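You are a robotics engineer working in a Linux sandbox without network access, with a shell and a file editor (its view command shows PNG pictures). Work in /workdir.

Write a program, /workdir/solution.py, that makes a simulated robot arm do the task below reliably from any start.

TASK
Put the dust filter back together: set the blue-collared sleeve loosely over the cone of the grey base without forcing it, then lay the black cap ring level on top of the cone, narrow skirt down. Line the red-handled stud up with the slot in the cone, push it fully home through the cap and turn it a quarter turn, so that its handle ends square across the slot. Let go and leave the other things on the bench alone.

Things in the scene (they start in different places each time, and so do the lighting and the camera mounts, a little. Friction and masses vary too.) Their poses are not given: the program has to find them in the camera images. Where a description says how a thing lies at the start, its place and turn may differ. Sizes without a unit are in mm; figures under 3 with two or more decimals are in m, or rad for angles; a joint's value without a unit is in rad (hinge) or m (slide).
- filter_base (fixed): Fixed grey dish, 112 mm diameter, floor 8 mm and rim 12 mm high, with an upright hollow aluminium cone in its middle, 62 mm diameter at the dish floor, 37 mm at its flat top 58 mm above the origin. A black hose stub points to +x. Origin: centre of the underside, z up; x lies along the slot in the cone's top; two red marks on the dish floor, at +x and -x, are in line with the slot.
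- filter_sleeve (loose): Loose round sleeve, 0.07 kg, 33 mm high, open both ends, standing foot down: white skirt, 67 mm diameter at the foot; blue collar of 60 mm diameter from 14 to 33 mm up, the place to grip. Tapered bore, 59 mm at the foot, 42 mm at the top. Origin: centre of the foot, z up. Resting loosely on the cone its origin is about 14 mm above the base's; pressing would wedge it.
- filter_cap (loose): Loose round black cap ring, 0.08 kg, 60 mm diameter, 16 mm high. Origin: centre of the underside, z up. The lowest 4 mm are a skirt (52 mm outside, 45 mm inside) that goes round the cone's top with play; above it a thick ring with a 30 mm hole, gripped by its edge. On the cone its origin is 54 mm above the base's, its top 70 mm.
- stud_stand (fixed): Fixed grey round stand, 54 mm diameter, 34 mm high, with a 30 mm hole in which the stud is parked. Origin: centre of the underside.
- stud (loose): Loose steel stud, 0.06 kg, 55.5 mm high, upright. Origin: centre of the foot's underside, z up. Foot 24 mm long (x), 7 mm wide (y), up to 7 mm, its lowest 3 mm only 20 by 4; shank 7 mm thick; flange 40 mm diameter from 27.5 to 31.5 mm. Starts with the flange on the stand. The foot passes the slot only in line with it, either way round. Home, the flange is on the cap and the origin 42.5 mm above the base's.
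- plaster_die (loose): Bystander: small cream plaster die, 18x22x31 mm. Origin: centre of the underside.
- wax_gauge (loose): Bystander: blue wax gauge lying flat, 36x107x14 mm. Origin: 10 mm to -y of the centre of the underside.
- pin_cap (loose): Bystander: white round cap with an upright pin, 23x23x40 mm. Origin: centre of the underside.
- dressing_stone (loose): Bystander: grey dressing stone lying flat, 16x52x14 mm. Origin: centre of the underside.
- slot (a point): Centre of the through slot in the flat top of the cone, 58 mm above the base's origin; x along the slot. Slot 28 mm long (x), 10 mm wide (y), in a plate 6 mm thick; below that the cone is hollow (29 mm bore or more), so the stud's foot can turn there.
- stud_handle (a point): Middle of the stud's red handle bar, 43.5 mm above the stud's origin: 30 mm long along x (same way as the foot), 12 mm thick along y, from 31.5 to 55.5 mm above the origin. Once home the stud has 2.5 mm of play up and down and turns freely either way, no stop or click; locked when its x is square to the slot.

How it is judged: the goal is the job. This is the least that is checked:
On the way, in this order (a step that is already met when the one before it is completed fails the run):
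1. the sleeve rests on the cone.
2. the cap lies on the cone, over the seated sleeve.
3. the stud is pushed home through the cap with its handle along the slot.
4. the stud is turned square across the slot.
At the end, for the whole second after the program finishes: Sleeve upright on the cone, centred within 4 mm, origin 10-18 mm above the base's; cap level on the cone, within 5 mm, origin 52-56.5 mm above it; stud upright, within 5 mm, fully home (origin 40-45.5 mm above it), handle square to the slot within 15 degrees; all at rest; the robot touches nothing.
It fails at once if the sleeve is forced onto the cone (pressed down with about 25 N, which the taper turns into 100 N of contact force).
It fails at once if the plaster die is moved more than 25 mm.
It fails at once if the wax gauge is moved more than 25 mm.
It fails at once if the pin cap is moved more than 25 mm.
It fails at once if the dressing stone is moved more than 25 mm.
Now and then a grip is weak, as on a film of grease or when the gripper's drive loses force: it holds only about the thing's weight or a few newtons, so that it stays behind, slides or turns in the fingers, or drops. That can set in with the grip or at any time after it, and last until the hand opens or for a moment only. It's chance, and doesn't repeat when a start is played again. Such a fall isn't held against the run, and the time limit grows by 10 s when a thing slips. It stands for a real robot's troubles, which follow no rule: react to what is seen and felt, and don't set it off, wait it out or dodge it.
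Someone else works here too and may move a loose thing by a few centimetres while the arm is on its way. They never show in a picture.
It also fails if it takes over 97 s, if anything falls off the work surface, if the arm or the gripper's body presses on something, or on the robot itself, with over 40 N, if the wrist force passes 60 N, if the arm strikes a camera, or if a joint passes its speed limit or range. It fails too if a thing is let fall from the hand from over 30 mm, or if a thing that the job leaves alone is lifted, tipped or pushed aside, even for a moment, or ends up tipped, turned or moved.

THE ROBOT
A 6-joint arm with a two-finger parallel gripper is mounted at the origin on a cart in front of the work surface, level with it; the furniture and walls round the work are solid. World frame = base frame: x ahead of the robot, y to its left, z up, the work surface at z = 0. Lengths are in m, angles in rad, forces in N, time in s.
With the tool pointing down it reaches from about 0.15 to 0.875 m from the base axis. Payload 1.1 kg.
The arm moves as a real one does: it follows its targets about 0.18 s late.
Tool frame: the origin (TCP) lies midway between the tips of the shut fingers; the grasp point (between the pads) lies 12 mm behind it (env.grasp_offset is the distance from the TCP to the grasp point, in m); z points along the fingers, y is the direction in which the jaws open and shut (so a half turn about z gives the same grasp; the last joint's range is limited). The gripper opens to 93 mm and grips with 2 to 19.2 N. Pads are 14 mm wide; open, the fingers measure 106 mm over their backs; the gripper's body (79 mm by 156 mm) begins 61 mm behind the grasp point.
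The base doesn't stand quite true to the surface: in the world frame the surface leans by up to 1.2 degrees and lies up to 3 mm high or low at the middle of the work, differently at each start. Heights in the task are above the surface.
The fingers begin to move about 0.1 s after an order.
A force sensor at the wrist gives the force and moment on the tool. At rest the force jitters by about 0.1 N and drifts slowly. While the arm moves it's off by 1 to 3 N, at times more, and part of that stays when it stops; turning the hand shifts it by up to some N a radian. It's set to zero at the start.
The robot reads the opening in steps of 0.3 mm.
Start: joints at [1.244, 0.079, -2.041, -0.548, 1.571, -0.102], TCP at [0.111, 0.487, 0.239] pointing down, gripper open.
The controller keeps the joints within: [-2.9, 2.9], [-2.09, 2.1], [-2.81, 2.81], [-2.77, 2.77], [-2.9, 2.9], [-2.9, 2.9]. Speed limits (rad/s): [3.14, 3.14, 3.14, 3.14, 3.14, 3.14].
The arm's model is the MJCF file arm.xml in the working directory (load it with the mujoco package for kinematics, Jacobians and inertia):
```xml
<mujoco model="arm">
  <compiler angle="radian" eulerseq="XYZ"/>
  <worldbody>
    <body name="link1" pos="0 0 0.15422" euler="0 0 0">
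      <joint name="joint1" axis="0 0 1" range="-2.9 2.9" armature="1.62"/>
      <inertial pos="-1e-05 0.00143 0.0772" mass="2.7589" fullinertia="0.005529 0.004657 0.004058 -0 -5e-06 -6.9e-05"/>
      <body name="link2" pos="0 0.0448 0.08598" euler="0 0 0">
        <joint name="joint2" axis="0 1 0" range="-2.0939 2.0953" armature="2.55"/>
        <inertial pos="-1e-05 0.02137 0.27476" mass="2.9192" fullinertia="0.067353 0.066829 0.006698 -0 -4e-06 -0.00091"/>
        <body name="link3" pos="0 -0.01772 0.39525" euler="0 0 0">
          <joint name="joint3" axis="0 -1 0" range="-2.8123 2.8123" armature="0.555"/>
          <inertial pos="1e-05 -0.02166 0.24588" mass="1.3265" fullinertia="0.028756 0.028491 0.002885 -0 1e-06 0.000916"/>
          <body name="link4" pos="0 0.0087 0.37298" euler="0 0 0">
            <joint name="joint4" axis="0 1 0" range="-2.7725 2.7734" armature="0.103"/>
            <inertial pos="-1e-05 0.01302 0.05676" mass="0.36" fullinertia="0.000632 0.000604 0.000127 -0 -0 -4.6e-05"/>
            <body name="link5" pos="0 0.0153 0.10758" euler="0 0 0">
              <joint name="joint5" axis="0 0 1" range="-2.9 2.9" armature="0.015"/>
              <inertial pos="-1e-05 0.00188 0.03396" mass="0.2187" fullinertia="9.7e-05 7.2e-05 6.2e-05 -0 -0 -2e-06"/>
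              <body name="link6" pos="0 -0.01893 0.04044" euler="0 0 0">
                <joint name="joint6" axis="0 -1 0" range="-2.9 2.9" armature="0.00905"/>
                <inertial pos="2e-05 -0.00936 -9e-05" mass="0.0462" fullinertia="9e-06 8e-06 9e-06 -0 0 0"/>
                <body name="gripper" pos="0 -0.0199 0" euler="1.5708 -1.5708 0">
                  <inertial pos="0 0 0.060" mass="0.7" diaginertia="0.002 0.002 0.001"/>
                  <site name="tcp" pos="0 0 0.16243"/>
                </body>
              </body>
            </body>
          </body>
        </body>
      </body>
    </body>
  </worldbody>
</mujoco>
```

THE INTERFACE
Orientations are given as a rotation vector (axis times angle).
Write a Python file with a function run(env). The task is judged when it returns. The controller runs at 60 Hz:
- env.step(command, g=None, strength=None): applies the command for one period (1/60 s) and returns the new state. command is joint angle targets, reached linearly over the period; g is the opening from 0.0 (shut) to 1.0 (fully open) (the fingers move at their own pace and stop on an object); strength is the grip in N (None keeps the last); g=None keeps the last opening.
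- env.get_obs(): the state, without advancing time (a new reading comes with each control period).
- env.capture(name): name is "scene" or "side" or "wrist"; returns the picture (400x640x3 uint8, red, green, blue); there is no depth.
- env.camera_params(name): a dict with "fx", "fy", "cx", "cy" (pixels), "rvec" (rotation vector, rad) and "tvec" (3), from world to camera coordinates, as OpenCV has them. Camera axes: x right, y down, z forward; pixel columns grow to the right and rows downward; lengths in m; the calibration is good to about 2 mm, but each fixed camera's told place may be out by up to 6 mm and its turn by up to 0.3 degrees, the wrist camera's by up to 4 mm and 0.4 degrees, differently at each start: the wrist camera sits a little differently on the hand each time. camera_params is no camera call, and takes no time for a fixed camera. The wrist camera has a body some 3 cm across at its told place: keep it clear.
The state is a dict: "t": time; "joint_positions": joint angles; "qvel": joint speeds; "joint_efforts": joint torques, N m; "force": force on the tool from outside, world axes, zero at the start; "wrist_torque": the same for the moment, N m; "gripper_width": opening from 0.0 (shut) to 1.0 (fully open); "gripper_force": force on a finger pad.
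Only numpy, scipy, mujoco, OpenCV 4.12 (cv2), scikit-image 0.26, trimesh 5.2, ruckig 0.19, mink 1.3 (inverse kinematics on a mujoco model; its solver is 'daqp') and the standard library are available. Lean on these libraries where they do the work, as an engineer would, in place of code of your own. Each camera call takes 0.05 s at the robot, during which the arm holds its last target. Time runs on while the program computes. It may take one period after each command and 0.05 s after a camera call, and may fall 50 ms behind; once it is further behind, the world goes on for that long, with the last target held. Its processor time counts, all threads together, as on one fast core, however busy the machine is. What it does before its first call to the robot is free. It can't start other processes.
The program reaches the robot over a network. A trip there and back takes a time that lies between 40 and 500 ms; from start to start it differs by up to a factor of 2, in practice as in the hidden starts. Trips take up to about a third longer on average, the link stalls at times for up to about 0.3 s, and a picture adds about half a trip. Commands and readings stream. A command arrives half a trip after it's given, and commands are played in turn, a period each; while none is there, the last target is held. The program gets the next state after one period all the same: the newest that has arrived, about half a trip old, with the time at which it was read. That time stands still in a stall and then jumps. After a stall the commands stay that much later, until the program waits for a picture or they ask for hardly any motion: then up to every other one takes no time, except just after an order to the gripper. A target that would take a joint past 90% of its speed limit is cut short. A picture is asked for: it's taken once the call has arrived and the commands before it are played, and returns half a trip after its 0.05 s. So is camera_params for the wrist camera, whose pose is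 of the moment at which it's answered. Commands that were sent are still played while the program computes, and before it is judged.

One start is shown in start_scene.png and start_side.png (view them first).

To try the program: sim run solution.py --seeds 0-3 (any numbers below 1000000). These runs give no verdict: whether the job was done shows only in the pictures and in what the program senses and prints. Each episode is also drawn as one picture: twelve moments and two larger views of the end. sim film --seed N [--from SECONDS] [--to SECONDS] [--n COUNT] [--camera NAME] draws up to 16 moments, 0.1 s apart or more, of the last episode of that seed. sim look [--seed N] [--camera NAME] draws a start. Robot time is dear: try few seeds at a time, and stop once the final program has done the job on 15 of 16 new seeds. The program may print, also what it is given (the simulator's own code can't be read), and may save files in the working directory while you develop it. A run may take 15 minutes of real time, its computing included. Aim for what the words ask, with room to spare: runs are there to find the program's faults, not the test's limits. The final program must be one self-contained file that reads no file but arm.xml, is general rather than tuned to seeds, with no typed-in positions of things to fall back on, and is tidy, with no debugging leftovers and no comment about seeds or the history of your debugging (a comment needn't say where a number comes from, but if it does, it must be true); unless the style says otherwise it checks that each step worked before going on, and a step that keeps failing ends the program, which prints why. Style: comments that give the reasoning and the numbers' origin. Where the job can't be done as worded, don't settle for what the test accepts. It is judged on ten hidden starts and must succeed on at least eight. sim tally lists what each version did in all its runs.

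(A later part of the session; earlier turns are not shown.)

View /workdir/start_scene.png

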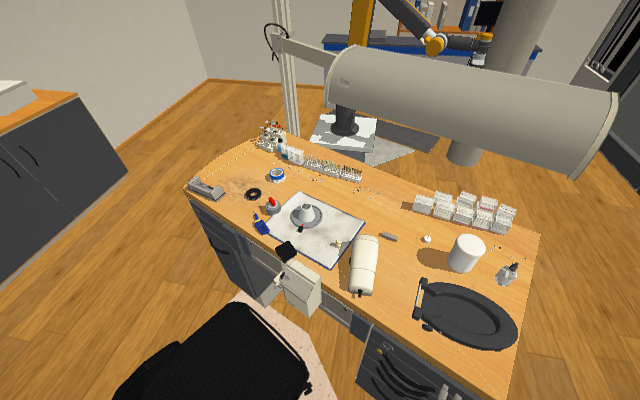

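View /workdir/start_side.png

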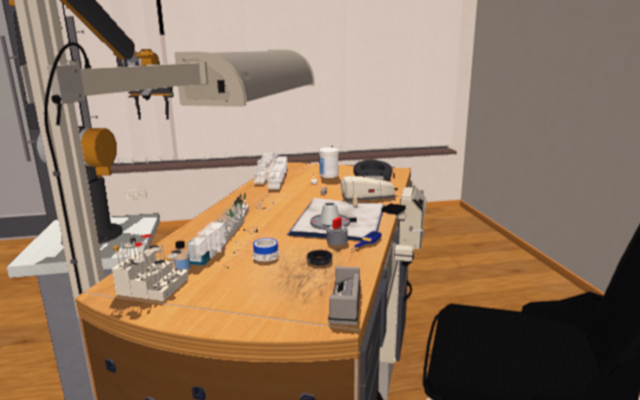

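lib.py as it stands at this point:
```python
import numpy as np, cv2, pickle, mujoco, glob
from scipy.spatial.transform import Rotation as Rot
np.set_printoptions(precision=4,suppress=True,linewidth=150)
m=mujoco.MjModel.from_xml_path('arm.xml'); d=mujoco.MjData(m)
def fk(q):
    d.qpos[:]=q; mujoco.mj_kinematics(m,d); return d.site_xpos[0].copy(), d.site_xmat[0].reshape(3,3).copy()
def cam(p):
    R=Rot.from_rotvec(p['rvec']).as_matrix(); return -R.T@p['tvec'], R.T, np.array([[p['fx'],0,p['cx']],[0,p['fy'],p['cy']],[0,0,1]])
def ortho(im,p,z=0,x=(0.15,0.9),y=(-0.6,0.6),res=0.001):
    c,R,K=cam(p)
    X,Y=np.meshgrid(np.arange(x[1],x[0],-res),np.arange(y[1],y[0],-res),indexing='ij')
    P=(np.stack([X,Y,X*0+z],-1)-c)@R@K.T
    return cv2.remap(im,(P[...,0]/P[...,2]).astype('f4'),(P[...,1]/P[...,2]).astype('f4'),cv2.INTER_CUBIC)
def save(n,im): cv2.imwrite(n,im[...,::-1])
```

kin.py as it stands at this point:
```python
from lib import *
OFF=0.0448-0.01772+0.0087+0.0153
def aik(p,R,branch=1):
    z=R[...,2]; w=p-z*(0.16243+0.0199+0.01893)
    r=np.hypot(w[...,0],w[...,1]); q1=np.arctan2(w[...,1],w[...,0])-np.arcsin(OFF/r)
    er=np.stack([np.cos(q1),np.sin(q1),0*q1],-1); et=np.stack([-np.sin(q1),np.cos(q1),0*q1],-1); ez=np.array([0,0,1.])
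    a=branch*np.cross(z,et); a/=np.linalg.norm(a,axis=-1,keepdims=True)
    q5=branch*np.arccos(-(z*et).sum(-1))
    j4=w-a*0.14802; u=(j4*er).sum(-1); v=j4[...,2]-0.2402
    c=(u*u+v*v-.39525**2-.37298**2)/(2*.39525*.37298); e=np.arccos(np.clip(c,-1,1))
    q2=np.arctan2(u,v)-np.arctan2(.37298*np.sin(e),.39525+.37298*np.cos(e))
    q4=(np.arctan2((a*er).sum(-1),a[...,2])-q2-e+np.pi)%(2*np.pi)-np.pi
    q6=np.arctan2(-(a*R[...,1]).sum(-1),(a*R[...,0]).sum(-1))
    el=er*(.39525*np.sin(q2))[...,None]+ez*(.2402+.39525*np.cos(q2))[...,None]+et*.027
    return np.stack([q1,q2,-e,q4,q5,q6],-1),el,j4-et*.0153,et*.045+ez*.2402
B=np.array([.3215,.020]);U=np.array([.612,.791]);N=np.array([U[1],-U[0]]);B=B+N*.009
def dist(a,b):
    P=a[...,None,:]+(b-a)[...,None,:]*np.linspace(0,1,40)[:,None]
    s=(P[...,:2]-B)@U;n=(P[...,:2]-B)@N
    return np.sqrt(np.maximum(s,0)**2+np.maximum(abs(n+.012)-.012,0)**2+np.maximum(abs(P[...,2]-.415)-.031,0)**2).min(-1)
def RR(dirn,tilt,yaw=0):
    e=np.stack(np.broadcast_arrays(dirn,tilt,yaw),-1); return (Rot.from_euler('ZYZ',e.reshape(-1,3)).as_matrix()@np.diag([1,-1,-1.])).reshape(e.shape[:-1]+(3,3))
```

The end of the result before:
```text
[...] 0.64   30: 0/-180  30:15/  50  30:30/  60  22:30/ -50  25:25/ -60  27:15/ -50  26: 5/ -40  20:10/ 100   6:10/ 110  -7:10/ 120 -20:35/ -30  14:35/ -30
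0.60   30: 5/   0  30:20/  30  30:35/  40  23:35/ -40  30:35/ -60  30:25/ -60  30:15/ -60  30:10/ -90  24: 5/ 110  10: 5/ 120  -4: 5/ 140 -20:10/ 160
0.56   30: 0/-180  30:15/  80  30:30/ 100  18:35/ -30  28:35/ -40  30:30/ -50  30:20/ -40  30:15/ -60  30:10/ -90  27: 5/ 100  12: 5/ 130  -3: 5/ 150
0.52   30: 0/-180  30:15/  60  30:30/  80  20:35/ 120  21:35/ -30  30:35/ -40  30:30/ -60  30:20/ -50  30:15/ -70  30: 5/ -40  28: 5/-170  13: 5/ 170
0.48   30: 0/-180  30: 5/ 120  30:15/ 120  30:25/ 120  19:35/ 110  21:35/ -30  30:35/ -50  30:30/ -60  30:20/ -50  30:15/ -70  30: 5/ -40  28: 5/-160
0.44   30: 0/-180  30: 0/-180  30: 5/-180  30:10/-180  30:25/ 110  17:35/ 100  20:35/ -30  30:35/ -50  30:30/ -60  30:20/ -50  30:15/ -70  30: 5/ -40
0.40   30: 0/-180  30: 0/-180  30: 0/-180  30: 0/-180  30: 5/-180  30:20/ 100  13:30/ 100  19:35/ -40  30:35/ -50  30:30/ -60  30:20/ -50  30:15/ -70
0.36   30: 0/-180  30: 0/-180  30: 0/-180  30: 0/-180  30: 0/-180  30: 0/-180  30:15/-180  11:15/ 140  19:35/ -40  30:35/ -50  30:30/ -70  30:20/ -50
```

```bash
cd /workdir; cat > probe7.py <<'E'
import numpy as np, pickle, mujoco
np.set_printoptions(precision=4,suppress=True,linewidth=150)
m=mujoco.MjModel.from_xml_path('arm.xml'); d=mujoco.MjData(m)
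def run(env):
    S={'q':env.get_obs()['joint_positions']};L=[]
    def go(q,T,pic=False):
        q0=S['q'];n=int(T*60)
        for i in range(1,n+1):
            s=i/n;S['q']=q0+(np.array(q)-q0)*s*s*(3-2*s);env.step(S['q'])
        if pic:
            for i in range(25): env.step(S['q'])
            L.append(({n:(env.capture(n),env.camera_params(n)) for n in ['scene','side','wrist']},env.get_obs()['joint_positions']))
            pickle.dump(L,open('d/arm.pkl','wb'))
    def creep(j,to,v,thr):
        q0=S['q'].copy();n=int(60*abs(to-q0[j])/v);E=[]
        for i in range(1,n+1):
            S['q']=q0.copy();S['q'][j]+=(to-q0[j])*i/n
            o=env.step(S['q']);d.qpos[:]=o['joint_positions'];mujoco.mj_forward(m,d);E.append(o['joint_efforts']-d.qfrc_bias)
            if i>70 and (E[-1]-E[-15])[j]*np.sign(to-q0[j])>thr:
                print('contact',j,o['joint_positions'].round(4).tolist(),E[-1]-E[-15],o['t']);q=S['q'].copy();q[j]-=.04*np.sign(to-q0[j]);go(q,.15);go(q0,.5);return
        print('free',j,o['joint_positions'],o['t']);go(q0,.5)
    go([1.2,.1,-1.1,.37,1.57,0],1.3);go([-.45,.45,-.9,.2,1.57,0],2,True)
    go([-.45,.45,-1.4,-.28,1.57,1.57],1.3,True)
    go([-.45,.45,-1.4,2.3,-1.57,0],2.2,True)
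    creep(3,2.76,.06,.35)
    go([-.45,.45,-1.2,0,1.57,0],2.2)
    go([-.15,.7,-1.1,0,1.57,0],1); creep(1,.95,.025,1.)
    go([-.8,.66,-1.1,0,1.57,0],1.3,True); creep(1,.9,.025,1.)
    go([-.8,.5,-1.1,0,1.57,0],.5);go([.22,.5,-1.1,0,1.57,0],1.3);go([.16,.45,-1.9,-.78,1.57,0],1.3,True);creep(0,0,.015,1.)
    go([.2,.9,-.9,-.2,1.57,0],1.3);go([.17,1.05,-.6,-.1,1.57,0],.8);creep(0,0,.015,1.)
    go([.17,1.35,-.1,.1,1.57,0],1);go([-.55,1.35,-.1,.1,1.57,0],1.4,True);creep(1,1.1,.025,1.)
E
sim run probe7.py --seeds 1; python - <<'E'
from lib import *
L=pickle.load(open('d/arm.pkl','rb'))
o=[]
for D,q in L:
    fk(q);r=[]
    for n in('side','scene'):
        im=cv2.resize(D[n][0],None,fx=2,fy=2,interpolation=cv2.INTER_CUBIC);c,R,K=cam(D[n][1]);P=(d.xpos-c)@R@K.T;P=(P[:,:2]/P[:,2:]*2+.5).round().astype('i4')
        cv2.polylines(im,[P],False,(0,255,0),1);r.append(im[:520,:1000] if n=='side' else im[:520,300:900])
    o.append(np.hstack(r))
save('a.png',np.vstack(o[:3]));save('b.png',np.vstack(o[3:]))
E
```

```text
seed 1: ran (61.41 s)
  peaks (forces smoothed over 0.04 s; joint_speed as a share of its limit): {'wrist_N': 1.47, 'joint_speed': 0.68}
  printed:
    free 3 [-0.45    0.4498 -1.4002  2.7445 -1.57   -0.0001] 17.6417
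    contact 1 [-0.15, 0.8783, -1.0999, -0.0001, 1.5699, -0.0] [-0.0008  1.0556 -0.056   0.0132  0.0148  0.0006] 28.7417
    contact 1 [-0.8, 0.6879, -1.1002, 0.0001, 1.57, -0.0] [ 0.0029  1.0689  0.3641 -0.0193 -0.0085 -0.0058] 33.1417
    contact 0 [0.146, 0.45, -1.9, -0.78, 1.57, 0.0001] [-1.1151  0.0004  0.0094 -0.0267  0.0052 -0.0276] 39.1833
    contact 0 [0.0913, 1.05, -0.6, -0.1, 1.57, -0.0] [-1.3717  0.0046  0.0019 -0.0289 -0.0091  0.0265] 47.4667
    contact 1 [-0.55, 1.1621, -0.0999, 0.0999, 1.5701, -0.0] [ 0.0049 -1.166  -0.0885  0.0334 -0.0283 -0.0249] 59.3667
seed 1 drawn, picture: /workdir/pics/film_10_1.png
1 run
```

View /workdir/a.png

View /workdir/b.png

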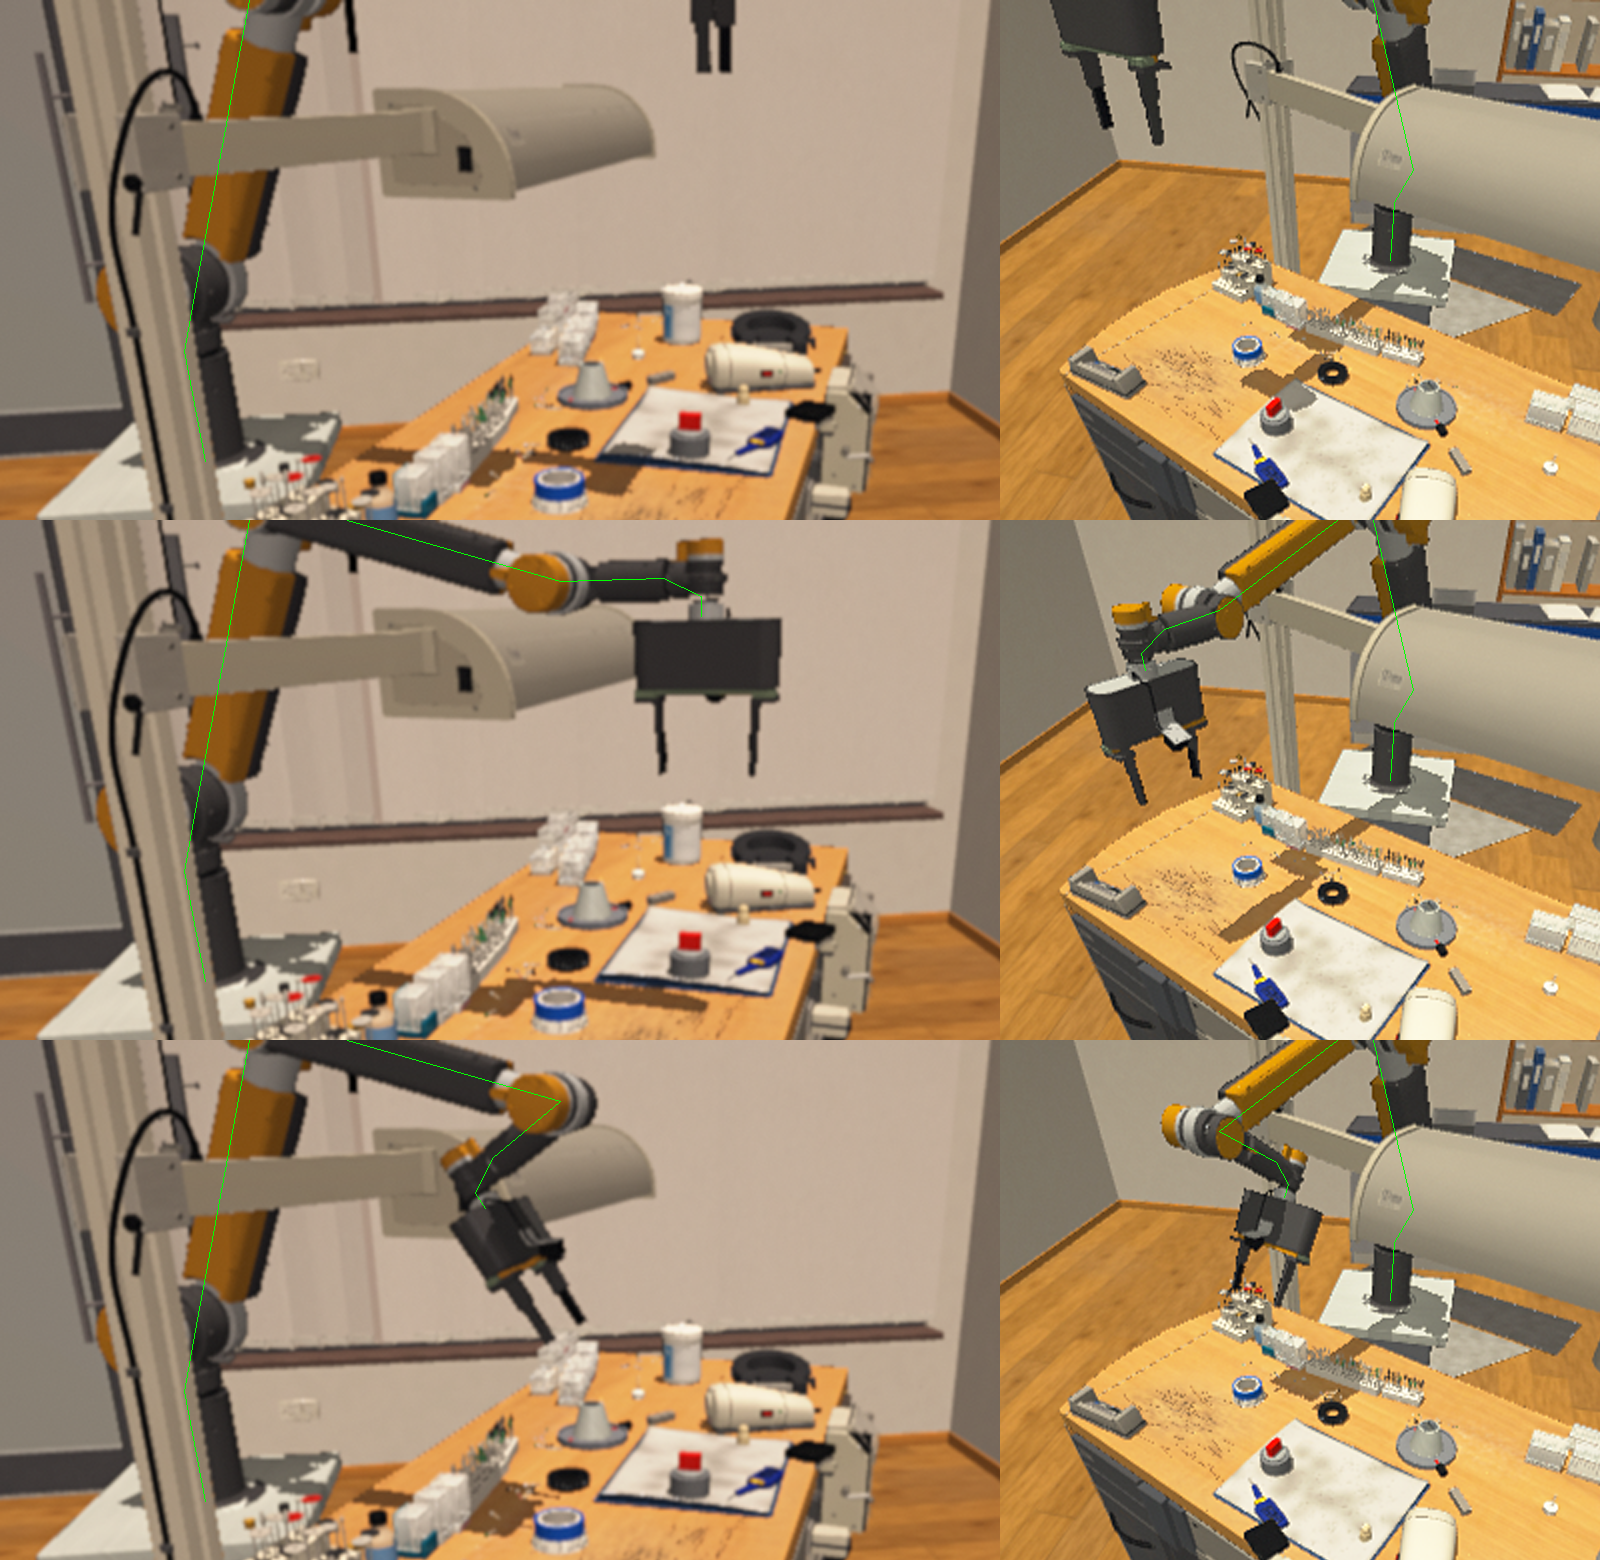

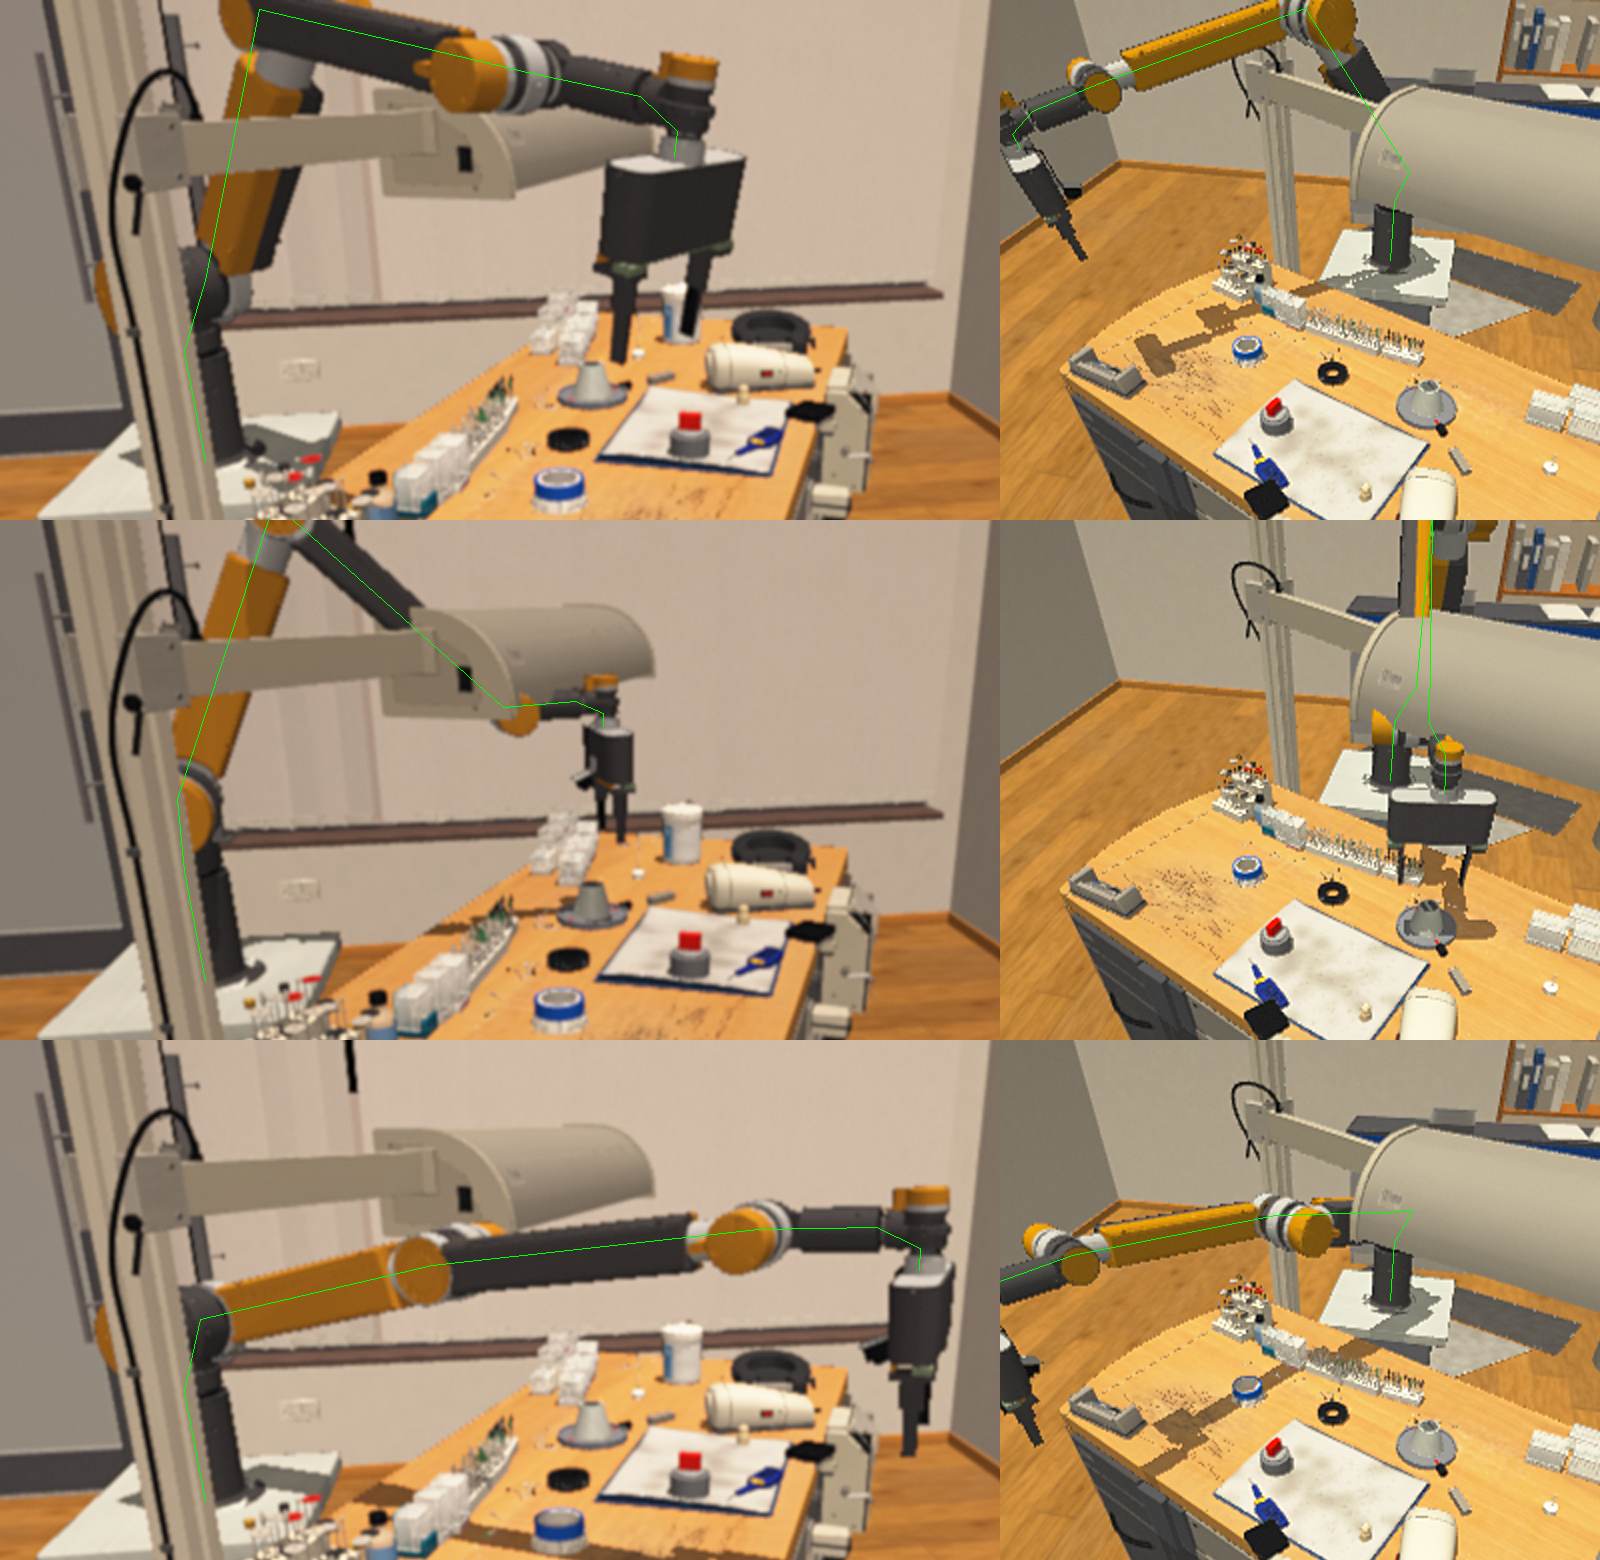

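```bash
cd /workdir; python - <<'E'
from lib import *
from scipy.optimize import least_squares
U=np.array([.611,.7916]);N=np.array([U[1],-U[0]])
up=[[-0.5148,0.7372,-1.7489],[-0.15,0.8783,-1.1],[-.8,.6879,-1.1],[.0913,1.05,-.6],[-.55,1.1621,-.1]]
from kin import aik,RR
q=aik(np.array([.549*np.cos(-.45),.549*np.sin(-.45),.12]),RR(0,0))[0]
fo=[[-0.1046,0.7715,-1.6178],[.146,.45,-1.9],q[:3]]
def ds(q,b,L,off,end,bot,v=False):
    fk(np.r_[q,0,0,0]);P=d.xpos[b]+np.linspace([0,off,0],[0,off,L],800)@d.xmat[b].reshape(3,3).T
    D=np.sqrt(np.maximum(P[:,:2]@U-end,0)**2+np.maximum(abs(P[:,:2]@N-.24)-.011,0)**2+np.maximum(np.maximum(P[:,2]-.446,bot-P[:,2]),0)**2)
    if v:print(D.argmin()/800*L,P[D.argmin()])
    return D.min()
f=lambda x,v=False:[ds(q,2,.395,x[0],x[4],x[5],v)-x[1] for q in up]+[ds(q,3,.373,x[2],x[4],x[5],v)-x[3] for q in fo]
r=least_squares(f,[.01,.04,-.01,.03,.212,.385]);print(r.x*1000,r.fun*1000);f(r.x,True)
E
```

```text
[ 34.6058  38.7234  14.5216  21.4075 267.7745 395.4786] [ 2.4218 -3.7899  0.3005  1.0676  0.     -3.0637 -0.9171  3.9808]
0.31451875 [ 0.2233 -0.0351  0.4733]
0.36142500000000005 [0.2873 0.0369 0.4712]
0.29773125 [ 0.1888 -0.0805  0.4705]
0.39450625 [0.334  0.1103 0.4367]
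0.3011875 [ 0.2774 -0.0769  0.36  ]
0.09045249999999999 [0.34   0.0061 0.4574]
0.25224125000000003 [0.3418 0.0923 0.4186]
0.18603375 [ 0.2584 -0.1074  0.4627]
```

```bash
cd /workdir; cat > fitarm.py <<'E'
from lib import *
U=np.array([.611,.7916,0]);N=np.array([U[1],-U[0],0])
from kin import aik,RR
q=aik(np.array([.549*np.cos(-.45),.549*np.sin(-.45),.12]),RR(0,0))[0]
C=[[-0.5148,0.7372,-1.7489],[-0.15,0.8783,-1.1],[-.8,.6879,-1.1],[.0913,1.05,-.6],[-.55,1.1621,-.1],[-0.1046,0.7715,-1.6178],[.146,.45,-1.9],q[:3]]
s,n,z=np.meshgrid(np.linspace(-.15,.212,363),np.linspace(.229,.251,12),np.linspace(.385,.446,31))
P=(s[...,None]*U+n[...,None]*N+z[...,None]*np.array([0,0,1])).reshape(-1,3)
im=np.full((800,1600,3),255,'u1');cols=[(255,0,0),(0,160,0),(0,0,255),(200,0,200),(0,170,170),(200,140,0),(0,0,0),(120,120,120)]
for k,b in enumerate((2,3)):
    for g in range(-80,81,10):
        cv2.line(im,(k*800+400+g*5,0),(k*800+400+g*5,800),(225,)*3 if g else (150,)*3);cv2.line(im,(k*800,400+g*5),(k*800+800,400+g*5),(225,)*3 if g else (150,)*3)
    for i,q in enumerate(C):
        fk(np.r_[q,0,0,0]);L=(P-d.xpos[b])@d.xmat[b].reshape(3,3)*1000
        L=L[(abs(L[:,:2]).max(1)<80)&(L[:,2]>-40)]
        if len(L)==0: continue
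        j=np.hypot(L[:,0],L[:,1]).argmin();print(b,i,L[j])
        h=cv2.convexHull(np.c_[k*800+400+5*L[:,1],400-5*L[:,0]].astype('i4'));cv2.polylines(im,[h],True,cols[i],2)
        cv2.putText(im,'%d z=%d'%(i,L[j,2]),tuple(int(v) for v in h[:,0].mean(0)),0,.6,cols[i],2)
save('a.png',im)
E
python fitarm.py
```

View /workdir/a.png

```text
2 0 [ 37.2578  -4.0832 311.8042]
2 1 [ 22.1257  -7.4752 349.01  ]
2 2 [ 42.5866   4.5841 301.378 ]
2 3 [ -0.316  -45.3534 359.9337]
2 4 [-30.5919   0.8876 293.7184]
2 5 [ 57.9504 -25.4522 343.4446]
3 0 [58.7124  6.5523 64.3794]
3 1 [41.5069  9.1704 21.3048]
3 3 [ -0.5893 -27.6334 -30.935 ]
3 5 [22.3218  9.6538 85.3119]
3 6 [  8.6661 -44.6936 204.829 ]
3 7 [ 26.5845   1.9485 185.3712]
```

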